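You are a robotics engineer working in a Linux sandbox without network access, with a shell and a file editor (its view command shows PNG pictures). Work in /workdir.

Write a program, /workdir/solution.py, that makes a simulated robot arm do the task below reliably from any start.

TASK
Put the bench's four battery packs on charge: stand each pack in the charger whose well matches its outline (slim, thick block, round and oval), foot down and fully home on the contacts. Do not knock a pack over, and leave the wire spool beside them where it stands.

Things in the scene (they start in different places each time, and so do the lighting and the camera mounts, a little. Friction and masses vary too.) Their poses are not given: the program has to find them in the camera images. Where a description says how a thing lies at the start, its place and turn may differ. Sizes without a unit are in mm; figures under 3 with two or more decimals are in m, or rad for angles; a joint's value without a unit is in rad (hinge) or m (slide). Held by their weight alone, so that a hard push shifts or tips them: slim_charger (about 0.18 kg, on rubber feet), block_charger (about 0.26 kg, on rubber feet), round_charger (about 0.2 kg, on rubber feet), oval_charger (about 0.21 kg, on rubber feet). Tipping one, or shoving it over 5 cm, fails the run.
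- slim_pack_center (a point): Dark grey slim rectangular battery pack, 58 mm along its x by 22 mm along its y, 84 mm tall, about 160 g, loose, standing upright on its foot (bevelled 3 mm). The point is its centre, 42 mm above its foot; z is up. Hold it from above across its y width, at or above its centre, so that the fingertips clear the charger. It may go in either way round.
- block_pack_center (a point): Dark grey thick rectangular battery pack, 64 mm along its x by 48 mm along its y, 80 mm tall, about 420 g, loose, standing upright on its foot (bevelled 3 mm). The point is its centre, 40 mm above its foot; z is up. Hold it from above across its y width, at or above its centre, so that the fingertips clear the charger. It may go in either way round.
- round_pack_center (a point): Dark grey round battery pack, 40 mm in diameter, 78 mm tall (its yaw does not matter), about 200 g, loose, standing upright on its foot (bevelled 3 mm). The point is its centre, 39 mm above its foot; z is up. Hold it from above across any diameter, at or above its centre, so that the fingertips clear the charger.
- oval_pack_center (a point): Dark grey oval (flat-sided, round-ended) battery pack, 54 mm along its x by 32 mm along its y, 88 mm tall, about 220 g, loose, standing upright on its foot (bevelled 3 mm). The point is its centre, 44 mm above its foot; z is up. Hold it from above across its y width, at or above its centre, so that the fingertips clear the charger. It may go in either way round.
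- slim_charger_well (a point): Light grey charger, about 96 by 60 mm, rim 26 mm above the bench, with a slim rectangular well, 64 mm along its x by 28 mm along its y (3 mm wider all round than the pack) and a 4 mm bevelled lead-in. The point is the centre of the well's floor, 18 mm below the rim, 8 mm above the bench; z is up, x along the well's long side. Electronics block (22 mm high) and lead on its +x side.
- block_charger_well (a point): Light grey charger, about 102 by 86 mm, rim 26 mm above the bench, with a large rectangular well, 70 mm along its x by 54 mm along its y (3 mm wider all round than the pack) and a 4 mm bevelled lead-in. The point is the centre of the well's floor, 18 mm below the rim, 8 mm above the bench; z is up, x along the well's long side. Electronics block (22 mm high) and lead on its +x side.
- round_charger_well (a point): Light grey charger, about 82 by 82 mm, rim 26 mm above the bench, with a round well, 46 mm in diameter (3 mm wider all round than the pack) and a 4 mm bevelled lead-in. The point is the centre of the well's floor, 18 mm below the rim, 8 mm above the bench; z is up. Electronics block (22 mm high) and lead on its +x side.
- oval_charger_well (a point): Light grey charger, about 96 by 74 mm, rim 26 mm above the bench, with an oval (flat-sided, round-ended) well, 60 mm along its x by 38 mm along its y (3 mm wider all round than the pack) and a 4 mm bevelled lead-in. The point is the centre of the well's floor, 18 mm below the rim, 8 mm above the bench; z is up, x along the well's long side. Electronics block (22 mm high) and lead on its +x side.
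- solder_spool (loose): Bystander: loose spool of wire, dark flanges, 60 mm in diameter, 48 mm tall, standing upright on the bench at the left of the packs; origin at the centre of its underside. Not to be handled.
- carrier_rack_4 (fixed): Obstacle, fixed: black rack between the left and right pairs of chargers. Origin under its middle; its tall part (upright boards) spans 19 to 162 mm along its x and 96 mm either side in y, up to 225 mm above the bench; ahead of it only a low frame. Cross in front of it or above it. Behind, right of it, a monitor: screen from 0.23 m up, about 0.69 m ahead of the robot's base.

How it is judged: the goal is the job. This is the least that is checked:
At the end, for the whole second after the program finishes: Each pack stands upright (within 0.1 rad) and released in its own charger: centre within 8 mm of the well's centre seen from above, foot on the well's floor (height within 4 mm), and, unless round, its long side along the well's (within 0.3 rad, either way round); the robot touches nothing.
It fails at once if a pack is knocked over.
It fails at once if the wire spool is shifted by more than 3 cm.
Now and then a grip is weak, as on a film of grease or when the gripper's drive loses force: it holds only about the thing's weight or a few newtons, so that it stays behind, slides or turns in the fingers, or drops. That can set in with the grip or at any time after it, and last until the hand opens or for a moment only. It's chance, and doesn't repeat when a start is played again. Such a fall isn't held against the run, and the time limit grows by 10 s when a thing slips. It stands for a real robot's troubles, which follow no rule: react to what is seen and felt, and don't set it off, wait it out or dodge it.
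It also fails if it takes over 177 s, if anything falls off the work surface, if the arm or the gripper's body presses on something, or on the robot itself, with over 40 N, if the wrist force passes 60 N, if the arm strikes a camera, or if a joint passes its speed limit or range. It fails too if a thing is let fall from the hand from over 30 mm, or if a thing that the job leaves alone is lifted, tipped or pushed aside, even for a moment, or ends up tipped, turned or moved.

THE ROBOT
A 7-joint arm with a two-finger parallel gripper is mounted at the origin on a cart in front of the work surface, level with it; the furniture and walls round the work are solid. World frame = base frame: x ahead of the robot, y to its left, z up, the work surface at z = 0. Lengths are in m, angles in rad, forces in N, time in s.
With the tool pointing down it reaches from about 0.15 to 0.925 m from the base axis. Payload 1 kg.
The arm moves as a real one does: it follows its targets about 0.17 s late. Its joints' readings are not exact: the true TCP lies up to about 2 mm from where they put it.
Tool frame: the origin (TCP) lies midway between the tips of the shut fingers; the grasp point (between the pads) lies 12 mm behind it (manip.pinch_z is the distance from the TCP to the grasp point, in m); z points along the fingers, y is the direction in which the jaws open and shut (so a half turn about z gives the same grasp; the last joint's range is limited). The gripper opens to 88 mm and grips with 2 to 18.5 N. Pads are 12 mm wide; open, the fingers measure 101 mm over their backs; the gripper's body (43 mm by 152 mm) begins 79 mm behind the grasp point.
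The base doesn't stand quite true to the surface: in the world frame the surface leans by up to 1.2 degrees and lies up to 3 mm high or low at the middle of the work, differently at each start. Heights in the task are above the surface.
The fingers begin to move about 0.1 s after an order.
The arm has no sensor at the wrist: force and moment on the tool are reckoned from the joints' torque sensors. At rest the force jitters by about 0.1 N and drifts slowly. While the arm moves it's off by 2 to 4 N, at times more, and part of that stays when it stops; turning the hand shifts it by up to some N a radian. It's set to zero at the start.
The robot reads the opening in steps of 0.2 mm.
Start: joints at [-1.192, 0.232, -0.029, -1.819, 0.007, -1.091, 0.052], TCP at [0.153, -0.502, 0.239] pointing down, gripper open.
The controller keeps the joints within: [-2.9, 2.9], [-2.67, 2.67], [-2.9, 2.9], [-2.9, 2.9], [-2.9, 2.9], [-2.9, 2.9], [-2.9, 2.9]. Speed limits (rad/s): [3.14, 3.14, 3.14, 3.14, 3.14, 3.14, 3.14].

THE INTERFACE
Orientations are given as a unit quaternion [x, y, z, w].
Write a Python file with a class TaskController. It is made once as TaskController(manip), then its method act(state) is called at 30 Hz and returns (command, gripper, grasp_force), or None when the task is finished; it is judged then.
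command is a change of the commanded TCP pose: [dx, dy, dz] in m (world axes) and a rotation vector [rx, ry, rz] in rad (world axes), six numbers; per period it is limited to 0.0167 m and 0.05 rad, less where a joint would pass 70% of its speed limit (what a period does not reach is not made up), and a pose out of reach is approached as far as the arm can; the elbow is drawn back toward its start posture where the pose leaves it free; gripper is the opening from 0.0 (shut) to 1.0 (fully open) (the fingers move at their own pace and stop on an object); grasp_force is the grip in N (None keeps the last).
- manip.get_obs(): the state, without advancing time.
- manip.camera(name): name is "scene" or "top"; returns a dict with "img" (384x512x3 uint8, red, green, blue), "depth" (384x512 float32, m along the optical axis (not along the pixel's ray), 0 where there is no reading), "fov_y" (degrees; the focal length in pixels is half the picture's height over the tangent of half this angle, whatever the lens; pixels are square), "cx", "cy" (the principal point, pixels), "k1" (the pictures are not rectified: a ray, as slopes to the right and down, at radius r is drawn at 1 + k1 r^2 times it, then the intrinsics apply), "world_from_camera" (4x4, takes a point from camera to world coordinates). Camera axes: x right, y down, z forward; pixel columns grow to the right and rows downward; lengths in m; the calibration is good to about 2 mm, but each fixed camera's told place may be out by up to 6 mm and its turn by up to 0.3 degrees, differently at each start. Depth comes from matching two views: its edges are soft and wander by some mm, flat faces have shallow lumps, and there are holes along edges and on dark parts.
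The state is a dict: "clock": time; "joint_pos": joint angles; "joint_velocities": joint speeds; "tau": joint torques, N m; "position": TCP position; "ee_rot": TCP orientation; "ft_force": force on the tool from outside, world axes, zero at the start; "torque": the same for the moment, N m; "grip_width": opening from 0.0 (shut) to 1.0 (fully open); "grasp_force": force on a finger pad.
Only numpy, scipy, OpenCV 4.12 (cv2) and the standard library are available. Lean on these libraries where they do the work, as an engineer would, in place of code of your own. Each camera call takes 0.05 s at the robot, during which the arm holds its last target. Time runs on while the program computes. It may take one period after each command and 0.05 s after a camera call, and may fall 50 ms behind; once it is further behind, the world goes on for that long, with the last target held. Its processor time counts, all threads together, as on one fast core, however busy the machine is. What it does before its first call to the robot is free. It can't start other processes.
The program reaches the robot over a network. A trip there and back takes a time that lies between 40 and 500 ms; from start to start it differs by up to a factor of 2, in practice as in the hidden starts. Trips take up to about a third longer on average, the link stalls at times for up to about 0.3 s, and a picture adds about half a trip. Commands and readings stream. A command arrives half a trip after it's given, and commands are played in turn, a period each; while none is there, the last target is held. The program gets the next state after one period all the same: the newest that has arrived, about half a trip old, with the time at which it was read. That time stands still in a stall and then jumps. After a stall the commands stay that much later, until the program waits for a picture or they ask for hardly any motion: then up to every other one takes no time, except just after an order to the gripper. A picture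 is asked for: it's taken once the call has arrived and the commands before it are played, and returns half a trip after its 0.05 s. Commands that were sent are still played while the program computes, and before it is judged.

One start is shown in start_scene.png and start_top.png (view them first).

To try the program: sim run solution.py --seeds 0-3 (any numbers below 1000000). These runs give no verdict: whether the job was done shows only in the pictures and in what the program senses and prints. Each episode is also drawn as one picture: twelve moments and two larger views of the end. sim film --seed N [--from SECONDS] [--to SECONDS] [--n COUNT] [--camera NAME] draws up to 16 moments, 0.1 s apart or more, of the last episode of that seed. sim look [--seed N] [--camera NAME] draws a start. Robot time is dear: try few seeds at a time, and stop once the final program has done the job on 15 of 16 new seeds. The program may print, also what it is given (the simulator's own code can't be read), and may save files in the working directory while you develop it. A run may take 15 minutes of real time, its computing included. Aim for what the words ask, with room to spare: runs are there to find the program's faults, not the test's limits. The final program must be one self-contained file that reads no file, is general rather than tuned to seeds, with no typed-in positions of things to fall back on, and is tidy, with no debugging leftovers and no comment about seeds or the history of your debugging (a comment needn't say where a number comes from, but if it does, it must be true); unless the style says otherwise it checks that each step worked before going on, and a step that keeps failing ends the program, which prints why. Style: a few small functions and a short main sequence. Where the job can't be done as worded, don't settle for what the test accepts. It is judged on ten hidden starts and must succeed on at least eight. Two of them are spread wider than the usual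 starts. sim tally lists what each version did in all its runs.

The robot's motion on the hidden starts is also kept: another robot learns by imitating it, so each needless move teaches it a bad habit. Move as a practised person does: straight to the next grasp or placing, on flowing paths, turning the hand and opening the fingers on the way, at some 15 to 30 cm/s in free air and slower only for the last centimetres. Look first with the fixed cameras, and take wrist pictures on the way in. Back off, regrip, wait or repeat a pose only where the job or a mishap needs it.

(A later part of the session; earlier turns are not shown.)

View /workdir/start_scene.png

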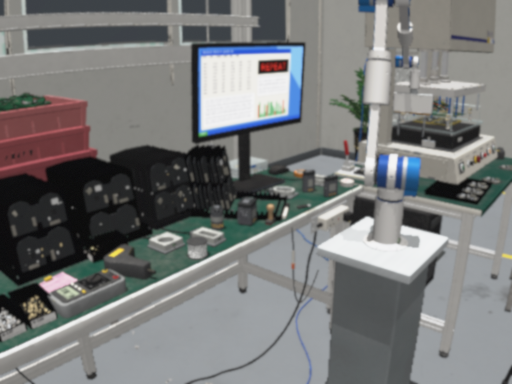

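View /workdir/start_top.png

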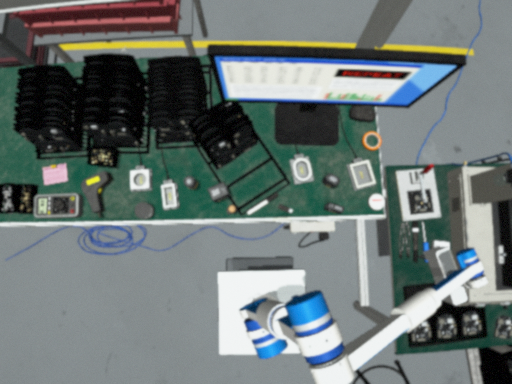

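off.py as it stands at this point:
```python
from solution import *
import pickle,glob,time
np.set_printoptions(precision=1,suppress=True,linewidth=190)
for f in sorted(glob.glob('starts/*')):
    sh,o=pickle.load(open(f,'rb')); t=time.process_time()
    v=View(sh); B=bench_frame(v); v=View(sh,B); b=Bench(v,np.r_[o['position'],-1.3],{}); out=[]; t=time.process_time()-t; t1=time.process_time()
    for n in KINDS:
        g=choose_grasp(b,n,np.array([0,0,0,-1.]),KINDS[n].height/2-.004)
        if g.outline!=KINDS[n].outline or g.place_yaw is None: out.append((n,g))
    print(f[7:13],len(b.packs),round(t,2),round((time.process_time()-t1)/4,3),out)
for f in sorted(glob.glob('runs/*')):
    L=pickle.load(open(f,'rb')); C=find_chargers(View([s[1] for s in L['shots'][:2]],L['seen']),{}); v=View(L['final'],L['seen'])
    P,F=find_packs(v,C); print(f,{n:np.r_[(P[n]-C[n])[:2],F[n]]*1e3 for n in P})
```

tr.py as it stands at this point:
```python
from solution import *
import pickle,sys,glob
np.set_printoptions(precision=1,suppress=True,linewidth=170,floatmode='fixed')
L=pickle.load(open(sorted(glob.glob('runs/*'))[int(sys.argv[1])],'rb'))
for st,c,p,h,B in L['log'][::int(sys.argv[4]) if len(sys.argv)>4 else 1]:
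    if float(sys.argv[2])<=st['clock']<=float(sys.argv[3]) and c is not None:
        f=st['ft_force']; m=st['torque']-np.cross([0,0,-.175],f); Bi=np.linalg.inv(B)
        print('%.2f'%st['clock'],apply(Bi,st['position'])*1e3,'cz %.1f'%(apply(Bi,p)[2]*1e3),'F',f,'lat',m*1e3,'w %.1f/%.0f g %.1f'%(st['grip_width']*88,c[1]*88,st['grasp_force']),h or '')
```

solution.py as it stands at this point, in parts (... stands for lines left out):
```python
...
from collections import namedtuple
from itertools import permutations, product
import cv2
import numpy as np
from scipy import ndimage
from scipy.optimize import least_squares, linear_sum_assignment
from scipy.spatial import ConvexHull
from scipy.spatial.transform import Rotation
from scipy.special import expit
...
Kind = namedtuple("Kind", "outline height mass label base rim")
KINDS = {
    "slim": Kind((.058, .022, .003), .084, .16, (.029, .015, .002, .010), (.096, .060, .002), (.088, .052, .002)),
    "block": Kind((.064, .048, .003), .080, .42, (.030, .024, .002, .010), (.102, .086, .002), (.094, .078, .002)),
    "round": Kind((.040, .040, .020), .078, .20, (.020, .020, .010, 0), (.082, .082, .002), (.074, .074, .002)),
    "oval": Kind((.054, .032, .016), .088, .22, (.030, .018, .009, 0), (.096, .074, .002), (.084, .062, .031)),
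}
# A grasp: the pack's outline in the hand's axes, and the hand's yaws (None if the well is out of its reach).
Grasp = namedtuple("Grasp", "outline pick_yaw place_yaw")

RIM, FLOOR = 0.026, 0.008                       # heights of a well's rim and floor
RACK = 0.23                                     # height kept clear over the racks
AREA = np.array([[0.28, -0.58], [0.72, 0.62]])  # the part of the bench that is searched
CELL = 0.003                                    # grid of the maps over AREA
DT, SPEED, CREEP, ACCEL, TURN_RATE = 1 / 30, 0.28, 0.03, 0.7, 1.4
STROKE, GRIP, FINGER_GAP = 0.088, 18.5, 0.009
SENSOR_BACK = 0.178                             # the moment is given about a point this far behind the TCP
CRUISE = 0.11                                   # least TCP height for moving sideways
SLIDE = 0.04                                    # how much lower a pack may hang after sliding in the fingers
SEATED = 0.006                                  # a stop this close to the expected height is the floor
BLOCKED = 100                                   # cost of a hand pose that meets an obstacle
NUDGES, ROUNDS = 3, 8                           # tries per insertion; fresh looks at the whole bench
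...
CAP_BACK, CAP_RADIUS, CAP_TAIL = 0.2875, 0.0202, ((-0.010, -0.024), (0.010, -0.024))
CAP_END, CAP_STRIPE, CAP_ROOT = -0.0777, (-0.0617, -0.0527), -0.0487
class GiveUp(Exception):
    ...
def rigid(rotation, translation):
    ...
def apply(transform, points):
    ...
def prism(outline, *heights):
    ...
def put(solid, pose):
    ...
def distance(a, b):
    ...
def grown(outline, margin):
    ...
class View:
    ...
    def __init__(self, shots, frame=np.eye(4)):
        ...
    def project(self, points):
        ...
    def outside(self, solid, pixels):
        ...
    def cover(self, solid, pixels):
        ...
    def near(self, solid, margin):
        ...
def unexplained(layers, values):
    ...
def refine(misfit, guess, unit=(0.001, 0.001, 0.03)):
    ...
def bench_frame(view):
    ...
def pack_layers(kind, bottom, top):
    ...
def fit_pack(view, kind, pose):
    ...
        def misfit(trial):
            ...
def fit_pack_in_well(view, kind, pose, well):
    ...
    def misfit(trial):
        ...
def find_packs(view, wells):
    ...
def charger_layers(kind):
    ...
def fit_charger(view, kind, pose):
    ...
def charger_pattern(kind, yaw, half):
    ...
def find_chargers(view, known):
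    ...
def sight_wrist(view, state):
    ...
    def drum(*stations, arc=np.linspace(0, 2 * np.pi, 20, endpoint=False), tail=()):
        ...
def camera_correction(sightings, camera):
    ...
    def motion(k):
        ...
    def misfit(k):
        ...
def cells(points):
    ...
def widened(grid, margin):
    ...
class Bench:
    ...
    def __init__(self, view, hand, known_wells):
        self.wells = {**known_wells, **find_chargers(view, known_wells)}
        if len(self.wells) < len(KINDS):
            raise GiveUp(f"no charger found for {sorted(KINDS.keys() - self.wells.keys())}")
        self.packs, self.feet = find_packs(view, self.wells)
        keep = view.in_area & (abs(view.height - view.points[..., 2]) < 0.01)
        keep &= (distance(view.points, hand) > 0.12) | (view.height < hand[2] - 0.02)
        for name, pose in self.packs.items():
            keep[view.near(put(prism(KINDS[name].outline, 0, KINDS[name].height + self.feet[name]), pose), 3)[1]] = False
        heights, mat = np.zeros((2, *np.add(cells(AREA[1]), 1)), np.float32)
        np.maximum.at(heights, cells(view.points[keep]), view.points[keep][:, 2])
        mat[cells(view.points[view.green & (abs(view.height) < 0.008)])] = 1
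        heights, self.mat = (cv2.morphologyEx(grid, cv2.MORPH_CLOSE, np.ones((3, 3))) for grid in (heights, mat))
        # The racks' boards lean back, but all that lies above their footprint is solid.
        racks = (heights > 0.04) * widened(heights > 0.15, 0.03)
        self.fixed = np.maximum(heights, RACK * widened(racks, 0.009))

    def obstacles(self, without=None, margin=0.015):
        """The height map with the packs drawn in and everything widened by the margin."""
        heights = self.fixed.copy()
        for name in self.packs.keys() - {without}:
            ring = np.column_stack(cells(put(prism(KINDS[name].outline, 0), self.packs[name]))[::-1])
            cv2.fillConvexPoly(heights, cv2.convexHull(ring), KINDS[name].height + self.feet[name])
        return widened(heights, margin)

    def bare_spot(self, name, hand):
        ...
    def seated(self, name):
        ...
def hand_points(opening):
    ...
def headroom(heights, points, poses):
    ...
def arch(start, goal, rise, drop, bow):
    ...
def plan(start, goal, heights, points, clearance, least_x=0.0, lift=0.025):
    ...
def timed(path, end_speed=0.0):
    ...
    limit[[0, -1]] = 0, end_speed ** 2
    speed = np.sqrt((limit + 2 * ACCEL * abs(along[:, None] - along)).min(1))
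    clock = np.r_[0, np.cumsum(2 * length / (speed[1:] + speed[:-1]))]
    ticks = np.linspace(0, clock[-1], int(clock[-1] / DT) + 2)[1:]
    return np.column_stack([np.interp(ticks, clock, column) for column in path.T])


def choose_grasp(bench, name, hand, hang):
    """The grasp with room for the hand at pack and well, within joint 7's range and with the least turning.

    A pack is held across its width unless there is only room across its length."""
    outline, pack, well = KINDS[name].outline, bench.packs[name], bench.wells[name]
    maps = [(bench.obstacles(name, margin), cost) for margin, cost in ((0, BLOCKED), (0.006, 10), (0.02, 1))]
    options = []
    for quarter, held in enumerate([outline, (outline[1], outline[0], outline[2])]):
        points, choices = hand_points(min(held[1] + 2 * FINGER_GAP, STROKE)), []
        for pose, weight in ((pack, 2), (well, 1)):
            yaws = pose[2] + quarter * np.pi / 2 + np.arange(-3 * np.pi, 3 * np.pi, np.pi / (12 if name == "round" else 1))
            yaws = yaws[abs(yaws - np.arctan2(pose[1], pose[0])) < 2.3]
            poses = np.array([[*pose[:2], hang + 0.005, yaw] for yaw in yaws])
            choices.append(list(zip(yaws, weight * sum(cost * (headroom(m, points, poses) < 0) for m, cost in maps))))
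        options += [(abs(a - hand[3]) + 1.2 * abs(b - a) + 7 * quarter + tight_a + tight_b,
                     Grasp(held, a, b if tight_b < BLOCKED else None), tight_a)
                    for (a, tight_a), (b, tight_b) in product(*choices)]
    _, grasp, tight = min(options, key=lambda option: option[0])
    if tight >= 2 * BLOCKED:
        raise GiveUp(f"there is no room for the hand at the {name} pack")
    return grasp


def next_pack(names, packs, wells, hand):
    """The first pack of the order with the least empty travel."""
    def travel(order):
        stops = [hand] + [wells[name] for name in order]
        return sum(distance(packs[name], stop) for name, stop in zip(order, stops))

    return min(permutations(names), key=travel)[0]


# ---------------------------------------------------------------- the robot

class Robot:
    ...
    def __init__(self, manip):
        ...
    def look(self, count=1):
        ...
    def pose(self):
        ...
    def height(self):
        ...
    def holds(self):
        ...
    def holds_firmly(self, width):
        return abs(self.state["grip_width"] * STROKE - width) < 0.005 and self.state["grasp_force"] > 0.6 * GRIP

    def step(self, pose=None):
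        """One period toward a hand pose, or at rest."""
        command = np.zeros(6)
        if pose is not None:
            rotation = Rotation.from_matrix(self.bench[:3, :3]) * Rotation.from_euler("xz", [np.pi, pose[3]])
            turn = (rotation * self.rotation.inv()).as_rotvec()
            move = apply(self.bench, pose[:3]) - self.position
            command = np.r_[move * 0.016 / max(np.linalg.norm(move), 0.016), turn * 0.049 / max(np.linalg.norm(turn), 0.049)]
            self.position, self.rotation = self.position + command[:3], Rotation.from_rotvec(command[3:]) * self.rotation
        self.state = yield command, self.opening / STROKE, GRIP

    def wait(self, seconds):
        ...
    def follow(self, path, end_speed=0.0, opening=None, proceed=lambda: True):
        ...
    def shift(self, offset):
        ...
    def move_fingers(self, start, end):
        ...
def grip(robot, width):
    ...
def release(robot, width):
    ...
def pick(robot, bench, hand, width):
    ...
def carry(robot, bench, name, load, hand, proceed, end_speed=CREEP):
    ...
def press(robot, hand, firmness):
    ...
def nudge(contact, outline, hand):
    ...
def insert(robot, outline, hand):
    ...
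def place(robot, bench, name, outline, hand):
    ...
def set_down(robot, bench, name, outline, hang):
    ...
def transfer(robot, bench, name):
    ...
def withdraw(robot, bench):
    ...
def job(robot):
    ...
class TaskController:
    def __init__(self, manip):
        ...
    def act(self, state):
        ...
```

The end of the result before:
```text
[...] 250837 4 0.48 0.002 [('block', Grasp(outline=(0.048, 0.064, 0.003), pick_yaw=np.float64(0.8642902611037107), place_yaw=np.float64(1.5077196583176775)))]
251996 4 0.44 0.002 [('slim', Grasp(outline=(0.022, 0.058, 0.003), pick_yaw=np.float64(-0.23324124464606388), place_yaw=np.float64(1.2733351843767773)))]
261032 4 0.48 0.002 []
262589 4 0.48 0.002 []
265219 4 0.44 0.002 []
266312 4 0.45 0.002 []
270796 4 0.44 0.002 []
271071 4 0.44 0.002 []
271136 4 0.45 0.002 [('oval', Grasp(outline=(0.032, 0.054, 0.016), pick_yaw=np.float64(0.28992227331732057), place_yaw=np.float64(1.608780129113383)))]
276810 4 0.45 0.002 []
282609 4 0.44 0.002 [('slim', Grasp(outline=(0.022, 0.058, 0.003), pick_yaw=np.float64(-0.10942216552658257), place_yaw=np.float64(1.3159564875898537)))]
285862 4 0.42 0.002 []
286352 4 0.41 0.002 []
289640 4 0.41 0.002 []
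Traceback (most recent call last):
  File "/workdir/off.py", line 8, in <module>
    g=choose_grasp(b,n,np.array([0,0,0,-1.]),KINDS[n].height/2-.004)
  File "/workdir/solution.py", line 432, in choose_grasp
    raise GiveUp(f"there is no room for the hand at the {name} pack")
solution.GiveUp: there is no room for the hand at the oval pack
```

```bash
cd /workdir; python3 - <<'E'
s=open('solution.py').read()
def sub(a,b):
    global s
    assert s.count(a)==1,a
    s=s.replace(a,b)
def between(a,b,new):
    global s
    i=s.index(a); j=s.index(b,i) if b else len(s)
    s=s[:i]+new+s[j:]
sub("widened(racks, 0.009)","widened(racks, 0.003)")
sub("without=None, margin=0.015","without=None, margin=0.021")
between("def choose_grasp","def next_pack",'''def choose_grasp(bench, name, hand, hang):
    """The grasp with room for the hand at pack and well, within joint 7's range and with the least turning.

    Across the pack's width is best. Where the hand has no room for that, it goes across the length,
    or askew, which only serves to stand the pack somewhere better."""
    length, width, radius = KINDS[name].outline
    maps = [(bench.obstacles(name, margin), cost) for margin, cost in ((0, BLOCKED), (0.006, 25), (0.012, 5), (0.027, 1))]

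    def yaws_at(pose, turn, outline):
        yaws = pose[2] + turn + np.arange(-3 * np.pi, 3 * np.pi, np.pi / (12 if name == "round" else 1))
        yaws = yaws[abs(yaws - np.arctan2(pose[1], pose[0])) < 2.3]
        points, poses = hand_points(outline[1] + 2 * FINGER_GAP), np.array([[*pose[:2], hang, yaw] for yaw in yaws])
        return zip(yaws, sum(cost * (headroom(heights, points, poses) < -0.005) for heights, cost in maps))

    options = []
    for quarter, skew in product((0, 1), (0, -0.2, 0.2, -0.4, 0.4)):
        along, across = (width, length) if quarter else (length, width)
        outline = (along, across + 0.012 * abs(skew), radius)
        for a, tight in yaws_at(bench.packs[name], quarter * np.pi / 2 + skew, outline):
            cost = abs(a - hand[3]) + 7 * quarter + 20 * abs(skew) + 2 * tight
            ends = [] if skew else yaws_at(bench.wells[name], quarter * np.pi / 2, outline)
            options += [(cost + 1.2 * abs(b - a) + tight_b, Grasp(outline, a, b)) for b, tight_b in ends]
            options.append((cost + 40, Grasp(outline, a, None)))
    cost, grasp = min(options, key=lambda option: option[0])
    if cost > 2 * BLOCKED:
        raise GiveUp(f"there is no room for the hand at the {name} pack")
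    return grasp


''')
sub("(None if the well is out of its reach)","(no place_yaw if it cannot serve the well)")
sub("* STROKE - width) < 0.005","* STROKE - width) < 0.007")
sub("self.opening / STROKE, GRIP","min(self.opening / STROKE, 1.0), GRIP")
open('solution.py','w').write(s)
E
OMP_NUM_THREADS=1 python3 off.py | grep -v '\[\]$'; cat solution.py hook.py > dev.py; sim run dev.py --seeds 5,7,113,119 | grep -v drawn
```

```text
229183 4 0.51 0.007 [('block', Grasp(outline=(0.048, 0.064, 0.003), pick_yaw=np.float64(1.2799273763965289), place_yaw=np.float64(1.6592810589115627)))]
249095 4 0.5 0.007 [('block', Grasp(outline=(0.048, 0.064, 0.003), pick_yaw=np.float64(0.8179526006704547), place_yaw=np.float64(1.7962714599052017)))]
250837 4 0.5 0.007 [('block', Grasp(outline=(0.048, 0.064, 0.003), pick_yaw=np.float64(0.8642902611037107), place_yaw=np.float64(1.5077196583176775)))]
251996 4 0.5 0.006 [('slim', Grasp(outline=(0.022, 0.058, 0.003), pick_yaw=np.float64(-0.23324124464606388), place_yaw=np.float64(1.2733351843767773)))]
262589 4 0.51 0.007 [('oval', Grasp(outline=(0.032, 0.054, 0.016), pick_yaw=np.float64(-0.27553751293639284), place_yaw=np.float64(1.2652770752121458)))]
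271136 4 0.49 0.007 [('oval', Grasp(outline=(0.032, 0.054, 0.016), pick_yaw=np.float64(0.28992227331732057), place_yaw=np.float64(1.608780129113383)))]
282609 4 0.5 0.007 [('slim', Grasp(outline=(0.022, 0.058, 0.003), pick_yaw=np.float64(-0.10942216552658257), place_yaw=np.float64(1.3159564875898537)))]
293411 4 0.43 0.006 [('oval', Grasp(outline=(0.054, 0.0344, 0.016), pick_yaw=np.float64(0.7215625859925341), place_yaw=None))]
runs/r000_299515.pkl {'slim': array([-3.6,  0.9,  8. ]), 'block': array([-3.7,  5. , 10. ]), 'round': array([-2.8,  2.1,  8.7]), 'oval': array([0.3, 3.6, 8. ])}
runs/r001_277792.pkl {'slim': array([-0.4, -2.8,  8. ]), 'block': array([ 1.4, -1.7,  8.8]), 'round': array([ 0.8, -2.8,  8. ]), 'oval': array([-0.7,  0.9,  8. ])}
runs/r002_251366.pkl {'slim': array([1. , 1.7, 8. ]), 'block': array([-2.5,  6.3,  8.9]), 'round': array([-1.7,  2.9,  8. ]), 'oval': array([-2.1,  1. ,  8. ])}
runs/r003_295160.pkl {'slim': array([-1.4,  1.7,  8. ]), 'block': array([-2.5, -1. ,  8.4]), 'round': array([-2. , -2. ,  8.6]), 'oval': array([-1.6, -1.5,  8. ])}
runs/r004_258513.pkl {'slim': array([-3.1, -4.9,  8. ]), 'block': array([-2.5, -0.5,  9.4]), 'round': array([ 0.6, -2.6, 10.4]), 'oval': array([-1.8, -1. ,  8. ])}
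runs/r005_281195.pkl {'slim': array([-2.1,  1.2,  8. ]), 'block': array([-0.8,  0. ,  8.8]), 'round': array([1.6, 0.7, 8.7]), 'oval': array([-2. , -1.5,  8. ])}
runs/r006_265777.pkl {'slim': array([-8.6,  2.2,  8. ]), 'block': array([-0.3,  1.4,  8. ]), 'round': array([-171.1,  325.2,    0. ]), 'oval': array([-6.8, -1.6,  9. ])}
seed 5: ran (33.76 s, 1.12 s of it while the program computed)
  peaks (forces smoothed over 0.04 s; joint_speed as a share of its limit): {'wrist_N': 18.76, 'joint_speed': 0.53}
  printed:
    {'slim': [-112.8, -501.9, 0.0], 'block': [-64.0, -314.7, 0.0], 'round': [-128.6, 347.2, 0.0], 'oval': [-3.1, 147.9, 0.0]}
    8.8 left 2.6 [0.1 0.3 4.5]
    15.9 left 1.1 [-0.9  0.3  4.5]
    22.7 left -0.5 [-1.6  0.5  5.6]
    27.4 left 8.9 [-2.7  2.2  9.7]
    29.0 left 0.2 [-1.   0.9  4. ]
    {'slim': [0.4, 1.1, 8.0], 'block': [0.3, 0.7, 8.0], 'round': [0.8, 0.3, 8.4], 'oval': [0.7, 2.3, 9.3]}
    end 31.3
seed 7: ran (32.8 s, 1.08 s of it while the program computed)
  peaks (forces smoothed over 0.04 s; joint_speed as a share of its limit): {'wrist_N': 12.95, 'joint_speed': 0.42}
  printed:
    {'slim': [-73.5, 109.9, 0.0], 'block': [-96.6, -96.1, 0.0], 'round': [-170.6, 325.6, 0.0], 'oval': [-79.5, -741.4, 0.0]}
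    6.8 left 0.3 [-0.2  1.   4.4]
    15.7 left -0.9 [-1.5 -1.   4.7]
    21.5 left 0.1 [-0.9 -0.2  3.6]
    27.9 left 0.3 [-0.7 -0.6  3.8]
    {'slim': [0.2, 1.3, 8.0], 'block': [0.4, 0.5, 8.0], 'round': [-0.4, 0.5, 8.0], 'oval': [-1.2, -0.1, 8.9]}
    end 30.3
seed 113: ran (43.08 s, 1.43 s of it while the program computed)
  peaks (forces smoothed over 0.04 s; joint_speed as a share of its limit): {'wrist_N': 21.39, 'joint_speed': 0.44}
  printed:
    {'slim': [-53.9, -621.3, 0.0], 'block': [-43.9, -111.9, 0.0], 'round': [-130.3, 94.5, 0.0], 'oval': [-46.4, 268.3, 0.0]}
    6.9 left 0.3 [-0.4  0.9  5.2]
    15.6 left 1.2 [-0.5 -0.1  3.9]
    21.8 left 0.4 [-0.8  0.9  4.1]
    The oval pack is not home; looking again. 29.1
    {'slim': [-0.0, -2.2, 8.0], 'block': [0.1, -1.1, 8.0], 'round': [0.1, 0.3, 8.0], 'oval': [-107.4, 250.3, 0.0]}
    37.9 left 0.3 [-0.7  1.7  5. ]
    {'slim': [0.0, -2.2, 8.0], 'block': [0.0, -1.2, 8.0], 'round': [0.1, 0.4, 8.0], 'oval': [0.3, -0.5, 8.0]}
    end 40.4
seed 119: ran (35.97 s, 0.89 s of it while the program computed)
  peaks (forces smoothed over 0.04 s; joint_speed as a share of its limit): {'wrist_N': 22.15, 'joint_speed': 0.39}
  printed:
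    {'slim': [-36.2, -164.0, 0.0], 'block': [-155.9, 123.1, 0.0], 'round': [-70.0, 470.4, 0.0], 'oval': [-28.2, -567.1, 0.0]}
    7.0 left 0.1 [-0.1  0.   3.7]
    15.0 left 9.4 [-2.8 -2.6 10.2]
    16.6 left 0.8 [-0.3 -0.7  4.2]
    23.7 left 0.4 [-1.1 -0.2  4.4]
    30.9 left 0.2 [-1.8  0.7  4.5]
    {'slim': [-1.7, -2.5, 8.0], 'block': [1.0, -0.2, 8.0], 'round': [-0.9, -2.3, 8.0], 'oval': [-2.4, -3.3, 9.2]}
    end 33.3
4 run
```

```bash
cd /workdir; ls runs | tail -4; for i in 7 8 9 10; do f=$(ls runs | sed -n "$((i+1))p"); case $f in *251996*) echo 119; python3 tr.py $i 14.5 16.6 1 | cut -c1-110;; *265777*|*293411*) ;; *) echo 5;  python3 tr.py $i 27.0 28.6 1 | cut -c1-110;; esac; done
```

```bash
cd /workdir; cat > v4.py <<'E'
from solution import *
import pickle,glob
T={n:[] for n in KINDS}
for f in sorted(glob.glob('starts/*')):
    sh,o=pickle.load(open(f,'rb')); B=bench_frame(View(sh)); v=View(sh,B); C=find_chargers(v,{})
    for n,p in C.items():
        x,y=np.meshgrid(np.arange(-220,221)*3e-4,np.arange(-170,171)*3e-4)
        T[n].append(cv2.remap(v.img,v.project(put(np.dstack([x,y,x*0+RIM]),p)).astype('f4'),None,cv2.INTER_CUBIC))
ims=[]
for n,t in T.items():
    im=np.uint8(np.clip((np.mean(t,0)-60)*1.6,0,255))[...,::-1].copy()
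    for g in(.003,.007): cv2.polylines(im,[np.int32(prism(grown(KINDS[n].outline,g),0)[:,:2]/3e-4+[220,170])],True,(0,0,255))
    ims.append(im)
cv2.imwrite('a.png',np.hstack(ims))
E
python3 v4.py
```

View /workdir/a.png

```text
r007_265777.pkl
r008_254222.pkl
r009_251996.pkl
r010_293411.pkl
5
27.02 [ 509.0 -364.7   65.9] cz 56.2 F [-0.3 -1.5 -1.7] lat [-166.3   91.9  226.7] w 31.8/0 g 18.5 
27.05 [ 508.9 -364.7   64.8] cz 55.5 F [-0.1 -2.0 -1.8] lat [-248.7   50.0  242.0] w 31.8/0 g 18.5 
27.08 [ 508.8 -364.8   63.8] cz 54.9 F [-0.2 -1.9 -1.3] lat [-122.1  107.1  238.4] w 31.8/0 g 18.5 
27.12 [ 508.8 -364.8   62.7] cz 54.4 F [ 0.3 -1.9 -1.4] lat [-168.8    5.7  148.2] w 31.8/0 g 18.5 
27.15 [ 508.8 -364.8   61.7] cz 53.9 F [ 0.5 -1.7 -1.5] lat [-186.3    6.4  131.4] w 31.8/0 g 18.5 
27.18 [ 508.7 -364.8   60.7] cz 53.5 F [ 0.1 -2.0 -1.8] lat [-229.8   15.3  201.2] w 31.8/0 g 18.5 
27.22 [ 508.7 -364.8   59.7] cz 53.1 F [-0.3 -1.9 -1.7] lat [-232.7   87.5  276.2] w 31.8/0 g 18.5 
27.25 [ 508.6 -364.8   58.9] cz 52.7 F [-1.0 -1.9  0.5] lat [-217.7  135.8  393.9] w 31.8/0 g 18.5 
27.28 [ 508.7 -364.8   58.6] cz 52.4 F [-2.3 -0.4  6.9] lat [-240.5  197.2  427.6] w 31.8/0 g 18.5 
27.32 [ 508.8 -364.8   58.6] cz 57.6 F [-3.3  0.6  8.4] lat [-212.4  225.2  428.7] w 31.8/0 g 18.5 
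27.35 [ 508.9 -364.9   58.5] cz 57.6 F [-4.1  1.3 10.6] lat [-194.3  257.4  416.5] w 31.8/0 g 18.5 
27.38 [ 508.9 -364.9   58.4] cz 57.6 F [-4.7  2.0 12.6] lat [-177.2  268.9  426.8] w 31.8/0 g 18.5 
27.41 [ 509.0 -364.9   58.3] cz 57.6 F [-5.2  2.5 14.4] lat [-168.9  280.6  430.4] w 31.8/0 g 18.5 
27.45 [ 509.0 -364.9   58.3] cz 57.6 F [-5.9  3.4 16.7] lat [-169.7  265.0  406.4] w 31.8/0 g 18.5 
27.48 [ 509.1 -364.9   58.2] cz 57.6 F [-6.2  3.9 18.2] lat [-154.2  267.5  415.1] w 31.8/0 g 18.5 
27.52 [ 509.1 -364.9   58.2] cz 57.6 F [-6.4  3.7 17.3] lat [-145.9  288.2  404.4] w 31.8/0 g 18.5 
27.55 [ 509.1 -364.9   58.3] cz 57.6 F [-5.6  2.7 12.7] lat [-143.1  282.1  391.3] w 31.8/0 g 18.5 
27.58 [ 509.0 -364.8   58.3] cz 57.6 F [-4.6  1.8 10.1] lat [-175.2  242.0  384.0] w 31.8/0 g 18.5 
27.62 [ 508.9 -364.8   58.4] cz 57.6 F [-4.0  1.0  8.3] lat [-199.9  216.2  412.4] w 31.8/0 g 18.5 
27.65 [ 508.9 -364.8   58.4] cz 57.8 F [-3.7  0.7  7.6] lat [-190.8  224.8  408.2] w 31.8/0 g 18.5 
27.68 [ 508.9 -364.8   58.4] cz 58.5 F [-3.5  0.5  7.0] lat [-215.1  217.2  423.7] w 31.8/0 g 18.5 
27.72 [ 508.9 -364.8   58.5] cz 59.6 F [-3.4  0.4  6.6] lat [-226.1  206.6  411.0] w 31.8/0 g 18.5 
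27.74 [ 508.9 -364.8   58.5] cz 60.7 F [-3.2  0.3  6.4] lat [-232.1  204.6  409.9] w 31.8/0 g 18.5 
27.78 [ 508.9 -364.8   58.5] cz 61.3 F [-3.2  0.3  6.3] lat [-220.5  194.1  415.2] w 31.8/0 g 18.5 
27.82 [ 508.9 -364.8   58.5] cz 61.6 F [-3.2  0.2  6.2] lat [-227.8  193.7  403.8] w 31.8/0 g 18.5 
27.85 [ 508.9 -364.8   58.5] cz 60.6 F [-3.1  0.1  6.0] lat [-241.7  202.0  418.9] w 31.8/0 g 18.5 
27.88 [ 508.8 -364.8   58.5] cz 59.6 F [-2.8 -0.3  4.7] lat [-257.2  173.5  418.1] w 31.8/0 g 18.5 
27.92 [ 508.8 -364.7   58.6] cz 58.6 F [-2.0 -1.4  2.6] lat [-276.6  178.4  417.6] w 31.8/0 g 18.5 
27.95 [ 508.7 -364.7   58.7] cz 57.7 F [-1.0 -2.6  0.3] lat [-244.8  140.9  380.6] w 31.8/0 g 18.5 
27.98 [ 508.6 -364.3   58.9] cz 56.9 F [-0.6 -2.4 -1.6] lat [-245.1  138.2  361.5] w 31.8/0 g 18.5 
28.02 [ 508.4 -363.6   59.1] cz 56.1 F [-0.6 -2.4 -1.6] lat [-254.7  127.6  361.2] w 31.8/0 g 18.5 
28.05 [ 508.2 -362.8   59.4] cz 55.5 F [-1.3 -2.1 -1.5] lat [-305.5  172.7  463.1] w 31.8/0 g 18.5 
28.08 [ 508.1 -362.3   59.6] cz 54.9 F [-1.0 -2.4 -1.7] lat [-314.2  164.6  452.3] w 31.8/0 g 18.5 
28.12 [ 508.1 -362.0   59.6] cz 54.4 F [-0.9 -2.5 -1.8] lat [-373.3  106.6  449.2] w 31.8/0 g 18.5 
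28.14 [ 508.0 -361.8   59.4] cz 53.9 F [-1.1 -2.4 -2.1] lat [-417.4   85.0  457.0] w 31.8/0 g 18.5 
28.18 [ 508.1 -361.7   59.1] cz 53.5 F [-1.1 -2.5 -2.3] lat [-409.4  130.5  499.0] w 31.8/0 g 18.5 
28.22 [ 508.2 -361.7   58.9] cz 53.1 F [-0.9 -2.6 -2.3] lat [-424.9   83.5  449.3] w 31.8/0 g 18.5 
28.25 [ 508.3 -361.8   58.7] cz 52.7 F [-0.6 -2.5 -2.2] lat [-394.0   67.0  388.5] w 31.8/0 g 18.5 
28.28 [ 508.4 -361.9   58.4] cz 52.4 F [-0.7 -2.4 -2.3] lat [-377.8   64.4  379.5] w 31.8/0 g 18.5 
28.30 [ 508.4 -361.9   58.2] cz 52.1 F [-0.8 -2.3 -2.1] lat [-380.7   93.8  416.0] w 31.8/0 g 18.5 
28.35 [ 508.5 -362.0   57.4] cz 51.7 F [-0.6 -2.3 -2.2] lat [-364.4   48.1  355.5] w 31.8/0 g 18.5 
28.38 [ 508.4 -362.0   56.8] cz 51.4 F [-0.9 -2.2 -1.8] lat [-244.7  150.8  396.3] w 31.8/0 g 18.5 
28.42 [ 508.4 -362.0   56.1] cz 51.1 F [-0.9 -2.2 -1.4] lat [-200.7  194.7  382.6] w 31.8/0 g 18.5 
28.44 [ 508.4 -361.9   55.6] cz 50.7 F [-0.8 -2.4 -1.2] lat [-195.7  198.6  392.3] w 31.8/0 g 18.5 
28.48 [ 508.3 -361.9   54.9] cz 50.4 F [-0.9 -2.3 -1.3] lat [-199.4  196.2  412.3] w 31.8/0 g 18.5 
28.51 [ 508.3 -361.9   54.5] cz 50.1 F [-0.9 -2.5 -1.1] lat [-191.0  213.3  430.2] w 31.8/0 g 18.5 
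28.55 [ 508.3 -361.9   53.9] cz 49.7 F [-0.8 -2.1 -0.9] lat [-99.8 212.7 365.4] w 31.8/0 g 18.5 
28.58 [ 508.3 -361.9   53.5] cz 49.4 F [-0.9 -2.1 -0.7] lat [-60.3 268.6 390.5] w 31.8/0 g 18.5 
119
14.50 [478.5 431.5  68.8] cz 57.8 F [-1.7  2.7 -1.1] lat [-704.0 -412.4  -68.9] w 32.0/0 g 18.3 
14.53 [478.7 431.6  67.9] cz 56.8 F [-1.7  2.5 -1.4] lat [-681.4 -437.1  -54.9] w 32.0/0 g 18.3 
14.56 [478.7 431.7  67.2] cz 55.9 F [-1.5  2.6 -1.6] lat [-729.3 -395.8  -91.3] w 32.0/0 g 18.3 
14.60 [478.9 431.8  66.0] cz 55.1 F [-1.7  2.4 -1.6] lat [-662.7 -454.0  -63.4] w 32.0/0 g 18.3 
14.63 [479.0 431.9  65.1] cz 54.3 F [-1.7  2.6 -1.2] lat [-685.9 -403.4  -76.4] w 32.0/0 g 18.3 
14.67 [479.1 432.0  64.3] cz 53.7 F [-1.7  2.4 -1.4] lat [-627.9 -419.6  -59.0] w 32.0/0 g 18.3 
14.70 [479.2 432.2  63.4] cz 53.1 F [-1.3  2.0 -1.4] lat [-518.6 -301.4  -68.3] w 32.0/0 g 18.3 
14.72 [479.3 432.3  62.7] cz 52.5 F [-1.3  2.1 -1.3] lat [-548.0 -305.1  -63.0] w 32.0/0 g 18.3 
14.76 [479.4 432.4  61.8] cz 52.1 F [-1.3  1.8 -0.9] lat [-441.4 -249.2  -40.4] w 32.0/0 g 18.3 
14.79 [479.5 432.5  61.0] cz 51.6 F [-1.1  2.0 -0.9] lat [-489.2 -244.9  -68.8] w 32.0/0 g 18.3 
14.82 [479.6 432.5  60.0] cz 51.3 F [-1.3  2.1 -0.6] lat [-512.0 -269.7  -66.4] w 32.0/0 g 18.3 
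14.87 [479.5 432.4  58.8] cz 50.9 F [-1.2  1.6 -0.9] lat [-364.3 -245.5  -26.1] w 32.0/0 g 18.3 
14.90 [479.4 432.3  57.9] cz 50.6 F [-1.7  0.7  1.1] lat [-235.0 -291.0    1.3] w 32.0/0 g 18.4 
14.93 [479.4 432.2  57.4] cz 50.2 F [-3.1 -0.3  5.5] lat [-138.7 -378.2   26.1] w 32.0/0 g 18.4 
14.97 [479.5 432.2  57.2] cz 56.2 F [-4.0 -0.7  9.1] lat [-166.8 -346.7   27.5] w 32.0/0 g 18.4 
14.99 [479.5 432.2  57.2] cz 56.2 F [-4.7 -1.0 10.4] lat [-203.5 -348.2   26.7] w 32.0/0 g 18.4 
15.03 [479.6 432.2  57.1] cz 56.2 F [-5.6 -1.7 12.5] lat [-225.3 -360.4   23.4] w 32.0/0 g 18.4 
15.06 [479.6 432.2  57.1] cz 56.2 F [-6.1 -2.0 13.9] lat [-224.8 -354.9   22.4] w 32.0/0 g 18.4 
15.10 [479.6 432.2  57.0] cz 56.2 F [-6.9 -2.4 16.0] lat [-242.7 -351.4   27.9] w 32.0/0 g 18.4 
15.12 [479.6 432.2  57.0] cz 56.2 F [-7.3 -2.8 17.2] lat [-239.6 -370.9   20.4] w 32.0/0 g 18.4 
15.16 [479.7 432.2  57.0] cz 56.2 F [-7.8 -3.2 18.6] lat [-201.8 -376.4   36.8] w 32.0/0 g 18.4 
15.19 [479.7 432.2  56.9] cz 56.2 F [-8.2 -3.5 19.7] lat [-194.7 -398.5   39.0] w 32.0/0 g 18.4 
15.22 [479.6 432.2  56.9] cz 56.2 F [-7.8 -3.2 18.7] lat [-172.0 -388.6   47.8] w 32.0/0 g 18.4 
15.26 [479.6 432.2  57.0] cz 56.2 F [-7.2 -2.9 16.3] lat [-222.0 -400.5   46.7] w 32.0/0 g 18.4 
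15.29 [479.6 432.2  57.1] cz 56.4 F [-5.8 -1.8 12.7] lat [-243.3 -365.2   30.1] w 32.0/0 g 18.4 
15.32 [479.5 432.2  57.1] cz 57.1 F [-4.9 -1.3 10.6] lat [-221.3 -381.1   29.6] w 32.0/0 g 18.4 
15.34 [479.5 432.2  57.1] cz 58.2 F [-4.5 -1.0  9.9] lat [-221.4 -370.1   21.6] w 32.0/0 g 18.4 
15.39 [479.4 432.2  57.2] cz 59.3 F [-3.5 -0.4  7.8] lat [-191.0 -352.7   31.0] w 32.0/0 g 18.4 
15.43 [479.4 432.1  57.2] cz 60.0 F [-3.0 -0.1  6.6] lat [-211.8 -321.6   18.1] w 32.0/0 g 18.4 
15.46 [479.4 432.1  57.3] cz 60.2 F [-2.7  0.1  5.9] lat [-204.7 -325.4    6.0] w 32.0/0 g 18.4 
15.49 [479.3 432.1  57.3] cz 59.2 F [-2.5  0.3  5.2] lat [-213.6 -332.4   -0.7] w 32.0/0 g 18.4 
15.53 [479.3 432.1  57.3] cz 58.2 F [-2.3  0.6  4.5] lat [-247.1 -331.8   -7.6] w 32.0/0 g 18.4 
15.55 [479.3 432.1  57.3] cz 57.2 F [-2.1  0.6  4.2] lat [-227.0 -341.7    1.7] w 32.0/0 g 18.4 
15.59 [479.2 432.1  57.3] cz 56.3 F [-1.7  0.9  3.4] lat [-264.0 -372.9   -2.7] w 32.0/0 g 18.3 
15.62 [479.2 431.9  57.3] cz 55.4 F [-1.5  0.9  2.3] lat [-230.2 -377.8    1.1] w 32.0/0 g 18.3 
15.66 [479.1 431.8  57.3] cz 54.7 F [-1.5  1.2  1.3] lat [-287.5 -398.6    4.8] w 32.0/0 g 18.3 
15.69 [478.8 431.4  57.3] cz 54.0 F [-0.7  1.8 -1.1] lat [-354.9 -282.2  -19.6] w 32.0/0 g 18.4 
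15.72 [478.0 430.6  57.3] cz 53.3 F [-1.3  1.7 -1.4] lat [-448.4 -328.1  -27.2] w 32.0/0 g 18.3 
15.76 [477.1 429.7  57.4] cz 52.8 F [-1.2  1.7 -1.4] lat [-483.5 -214.6  -74.9] w 32.0/0 g 18.3 
15.79 [476.5 429.1  57.5] cz 52.3 F [-1.1  1.6 -1.3] lat [-448.0 -245.9  -45.0] w 32.0/0 g 18.3 
15.83 [476.1 428.5  57.5] cz 51.8 F [-1.3  1.3 -1.3] lat [-389.6 -261.4  -38.7] w 32.0/0 g 18.3 
15.86 [476.1 428.4  57.4] cz 51.4 F [-1.3  1.6 -1.4] lat [-419.1 -319.9  -18.3] w 32.0/0 g 18.3 
15.89 [476.1 428.4  57.2] cz 51.1 F [-1.4  1.7 -1.4] lat [-440.0 -314.8  -37.7] w 32.0/0 g 18.3 
15.93 [476.2 428.5  57.1] cz 50.7 F [-1.5  1.7 -1.4] lat [-455.8 -350.0  -29.4] w 32.0/0 g 18.3 
15.94 [476.3 428.5  57.1] cz 50.4 F [-1.4  1.6 -1.3] lat [-414.0 -340.7  -26.2] w 32.0/0 g 18.3 
15.99 [476.5 428.7  56.7] cz 50.1 F [-1.1  1.4 -1.2] lat [-359.8 -262.2  -21.6] w 32.0/0 g 18.3 
16.03 [476.5 428.8  56.1] cz 49.7 F [-1.1  1.3 -1.4] lat [-323.6 -267.8   -5.4] w 32.0/0 g 18.3 
16.06 [476.6 428.8  55.6] cz 49.4 F [-1.1  1.3 -1.6] lat [-357.9 -280.7   -7.6] w 32.0/0 g 18.3 
16.10 [476.5 428.7  54.8] cz 49.1 F [-1.2  1.3 -1.9] lat [-366.0 -323.5   -5.8] w 32.0/0 g 18.3 
16.12 [476.5 428.7  54.2] cz 48.7 F [-1.1  1.4 -1.9] lat [-405.2 -294.1  -36.4] w 32.0/0 g 18.3 
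16.14 [476.5 428.7  53.9] cz 48.4 F [-1.2  1.4 -1.7] lat [-372.7 -296.3  -25.9] w 32.0/0 g 18.3 
16.19 [476.4 428.6  53.0] cz 48.1 F [-1.4  1.1 -1.2] lat [-278.8 -346.1    9.7] w 32.0/0 g 18.3 
16.21 [476.4 428.6  52.7] cz 47.7 F [-1.4  1.0 -1.4] lat [-253.4 -312.0   16.0] w 32.0/0 g 18.3 
16.25 [476.4 428.6  52.1] cz 47.4 F [-1.1  0.9 -1.1] lat [-195.8 -223.4   16.9] w 32.0/0 g 18.3 
16.30 [476.4 428.6  51.5] cz 47.1 F [-0.9  1.0 -0.9] lat [-201.7 -171.6   -5.9] w 32.0/0 g 18.3 
16.32 [476.4 428.6  51.2] cz 46.7 F [-1.1  1.0 -1.0] lat [-200.1 -209.9    3.1] w 32.0/0 g 18.3 
16.35 [476.4 428.6  50.9] cz 46.4 F [-1.0  0.8 -1.0] lat [-154.6 -189.2   14.3] w 32.0/0 g 18.3 
16.39 [476.4 428.6  50.4] cz 46.1 F [-1.0  0.8 -1.0] lat [-166.5 -193.9   14.7] w 32.0/0 g 18.3 
16.41 [476.4 428.6  50.2] cz 45.7 F [-0.9  0.7 -0.8] lat [-127.1 -147.2    6.5] w 32.0/0 g 18.3 
16.45 [476.4 428.6  49.8] cz 45.4 F [-1.1  0.3 -0.9] lat [ -28.8 -214.9   52.3] w 32.0/0 g 18.3 
16.49 [476.4 428.6  49.4] cz 45.1 F [-0.9  0.5 -0.9] lat [ -62.1 -184.2   40.9] w 32.0/0 g 18.3 
16.53 [476.4 428.6  48.9] cz 44.7 F [-0.9  0.4 -1.1] lat [ -59.9 -188.3   26.0] w 32.0/0 g 18.3 
16.56 [476.4 428.6  48.7] cz 44.4 F [-1.2  0.5  0.1] lat [ -77.2 -278.1   44.9] w 32.0/0 g 18.3 
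16.59 [476.6 428.6  48.6] cz 47.6 F [-1.5  0.4  3.1] lat [-127.6 -213.1   45.2] w 32.0/0 g 18.3
```

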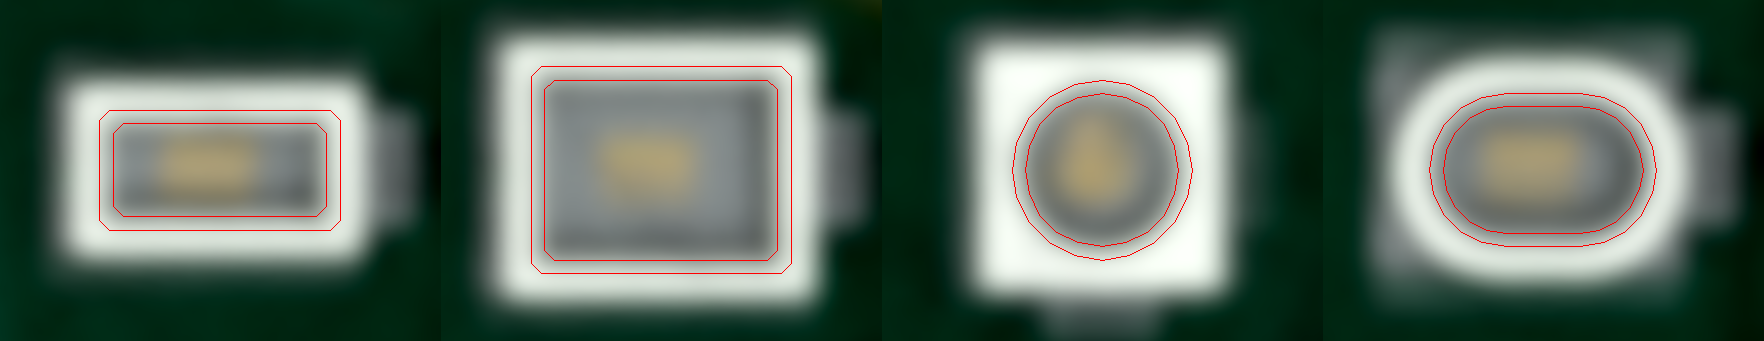

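```bash
cd /workdir; sed -i 's/((0, BLOCKED), (0.006, 25), (0.012, 5), (0.027, 1))/((0, BLOCKED), (0.009, 25), (0.018, 1), (0.027, 1))/; s/+ 7 \* quarter/+ 10 * quarter/' solution.py; cat solution.py hook.py > dev.py; sim run dev.py --seeds 100-103,107,110,122,123 | grep -v -E "drawn|printed"
```

```text
seed 100: ran (40.63 s, 1.64 s of it while the program computed)
  peaks (forces smoothed over 0.04 s; joint_speed as a share of its limit): {'wrist_N': 14.18, 'joint_speed': 0.33}
    {'slim': [-33.6, -137.8, 0.0], 'block': [-136.0, -176.8, 0.0], 'round': [-174.5, 531.6, 0.0], 'oval': [-89.0, -618.9, 0.0]}
    6.7 left 0.2 [-0.   0.8  6.6]
    The oval pack is not home; looking again. 12.6
    {'slim': [-1.9, 0.0, 8.0], 'block': [-136.1, -176.9, 0.0], 'round': [-174.4, 531.6, 0.0], 'oval': [-89.7, -565.4, 0.0]}
    23.1 left -0.1 [-1.2 -0.1  7.3]
    28.9 left 0.5 [-1.1 -0.7  3.5]
    35.8 left 3.0 [-1.2  1.1  4.8]
    {'slim': [-2.0, -0.0, 8.0], 'block': [-2.5, -1.0, 8.8], 'round': [-0.5, -0.7, 9.5], 'oval': [-2.6, 0.1, 8.0]}
    end 38.2
seed 101: ran (41.91 s, 1.18 s of it while the program computed)
  peaks (forces smoothed over 0.04 s; joint_speed as a share of its limit): {'wrist_N': 25.49, 'joint_speed': 0.46}
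    {'slim': [-171.0, -759.4, 0.0], 'block': [-125.7, -515.7, 0.0], 'round': [-72.7, 235.2, 0.0], 'oval': [-27.9, 675.9, 0.0]}
    10.6 left -1.4 [-0.5 -0.6  3.2]
    18.2 left 8.8 [-2.   2.3  9.1]
    19.4 left 8.3 [-2.7  3.   9.3]
    20.7 left 1.0 [-1.   0.7  4. ]
    30.0 left -0.2 [-1.4 -0.4  3.8]
    36.6 left 1.4 [-0.3  0.3  3.4]
    {'slim': [-1.0, -1.5, 8.0], 'block': [-0.2, 0.6, 8.0], 'round': [0.0, 0.4, 8.0], 'oval': [-5.0, -0.4, 8.0]}
    end 39.1
seed 102: ran (35.58 s, 1.2 s of it while the program computed)
  peaks (forces smoothed over 0.04 s; joint_speed as a share of its limit): {'wrist_N': 18.1, 'joint_speed': 0.46}
    {'slim': [27.6, -109.7, 0.0], 'block': [-112.6, -658.2, 0.0], 'round': [-24.6, 643.5, 0.0], 'oval': [-140.1, -109.3, 0.0]}
    6.8 left -0.2 [-1.8  0.4  6.2]
    16.2 left -0.4 [0.3 0.5 4. ]
    22.8 left 0.5 [0.1 0.9 3.8]
    30.6 left 1.0 [-0.5  0.2  4.2]
    {'slim': [-3.8, -3.7, 8.0], 'block': [-1.4, -0.4, 8.0], 'round': [-2.1, -0.8, 8.0], 'oval': [-2.7, -0.3, 8.0]}
    end 33.0
seed 103: ran (52.3 s, 2.23 s of it while the program computed)
  peaks (forces smoothed over 0.04 s; joint_speed as a share of its limit): {'wrist_N': 20.61, 'joint_speed': 0.49}
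    {'slim': [-60.7, 223.9, 0.0], 'block': [-87.8, 463.8, 0.0], 'round': [-143.2, -90.3, 0.0], 'oval': [-66.0, -732.5, 0.0]}
    10.3 left -1.7 [-1.4 -0.4  3.5]
    The slim pack is not home; looking again. 16.4
    {'slim': [-21.3, 187.6, 0.0], 'block': [-87.9, 463.8, 0.0], 'round': [-143.3, -90.4, 0.0], 'oval': [1.1, -0.5, 8.0]}
    The slim pack is not home; looking again. 25.1
    {'slim': [-67.0, 225.9, 0.0], 'block': [-87.8, 463.8, 0.0], 'round': [-143.3, -90.3, 0.0], 'oval': [1.0, -0.6, 8.0]}
    33.2 left 0.0 [-1.   0.2  3.1]
    39.6 left 10.4 [-2.3  3.3 10.3]
    41.0 left 0.1 [-0.5 -0.3  3.4]
    47.0 left -0.1 [-0.1  0.1  4.7]
    {'slim': [1.4, -0.2, 8.0], 'block': [1.2, -0.7, 8.0], 'round': [0.6, 0.3, 8.0], 'oval': [1.0, -0.6, 8.0]}
    end 49.5
seed 107: ran (35.58 s, 1.04 s of it while the program computed)
  peaks (forces smoothed over 0.04 s; joint_speed as a share of its limit): {'wrist_N': 14.81, 'joint_speed': 0.39}
    {'slim': [-16.3, -719.7, 0.0], 'block': [-145.8, 45.5, 0.0], 'round': [-86.3, 680.0, 0.0], 'oval': [-121.1, -86.9, 0.0]}
    7.8 left 0.2 [-1.   0.5  4.4]
    16.5 left -1.3 [-0.8 -0.7  3.1]
    22.8 left 0.4 [-0.8 -0.3  4.3]
    30.6 left 1.2 [-0.3  0.8  3.7]
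    {'slim': [-3.4, -2.7, 8.0], 'block': [-1.7, -0.7, 8.0], 'round': [-1.7, -0.2, 8.5], 'oval': [-2.6, -0.4, 8.0]}
    end 32.9
seed 110: ran (36.44 s, 1.41 s of it while the program computed)
  peaks (forces smoothed over 0.04 s; joint_speed as a share of its limit): {'wrist_N': 18.56, 'joint_speed': 0.45}
    {'slim': [-136.3, 0.9, 0.0], 'block': [-134.7, 16.5, 0.0], 'round': [-127.0, 32.9, 0.0], 'oval': [26.4, -146.0, 0.0]}
    6.8 left 0.5 [0.1 0.3 3.5]
    12.7 left 0.5 [-1.7  0.6  5.3]
    The block pack is not home; looking again. 17.8
    {'slim': [-1.5, -2.2, 8.0], 'block': [-135.5, 17.1, 0.0], 'round': [-1.2, -1.4, 8.0], 'oval': [26.5, -145.9, 0.0]}
    25.5 left 0.5 [-0.8 -0.1  3.3]
    31.6 left 0.6 [-1.1 -1.2  3.8]
    {'slim': [-1.7, -2.3, 8.0], 'block': [-1.0, -1.2, 8.1], 'round': [-1.2, -1.4, 8.0], 'oval': [-1.4, -1.8, 8.8]}
    end 33.6
seed 122: ran (35.69 s, 1.04 s of it while the program computed)
  peaks (forces smoothed over 0.04 s; joint_speed as a share of its limit): {'wrist_N': 17.88, 'joint_speed': 0.51}
    {'slim': [-60.8, -419.1, 0.0], 'block': [-71.5, -310.3, 0.0], 'round': [-58.4, 524.7, 0.0], 'oval': [-130.8, 57.6, 0.0]}
    5.9 left 8.4 [-2.8  2.1  9.2]
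    7.2 left 0.7 [0.2 0.3 3. ]
    15.3 left 0.5 [-0.6  0.5  3.5]
    23.3 left 0.1 [-0.8 -0.4  3.1]
    31.2 left 0.9 [-1.  -1.1  4.4]
    {'slim': [0.1, 0.1, 8.0], 'block': [-1.2, 1.1, 9.1], 'round': [-1.4, -1.5, 8.0], 'oval': [0.7, 0.5, 8.0]}
    end 33.3
seed 123: ran (36.61 s, 1.1 s of it while the program computed)
  peaks (forces smoothed over 0.04 s; joint_speed as a share of its limit): {'wrist_N': 16.19, 'joint_speed': 0.35}
    {'slim': [-81.7, 736.7, 0.0], 'block': [-92.8, -481.2, 0.0], 'round': [-171.2, -197.5, 0.0], 'oval': [-33.4, -340.3, 0.0]}
    7.7 left -0.0 [0.5 0.9 3.2]
    15.8 left -0.7 [-1.7  0.1  4.2]
    23.6 left 0.1 [ 0.1 -0.6  3.6]
    31.5 left 2.9 [-1.   0.9  6.7]
    {'slim': [-3.4, 0.6, 8.0], 'block': [-2.5, -1.6, 8.7], 'round': [-2.3, 0.1, 8.0], 'oval': [-2.3, -1.7, 8.0]}
    end 33.8
8 run
```

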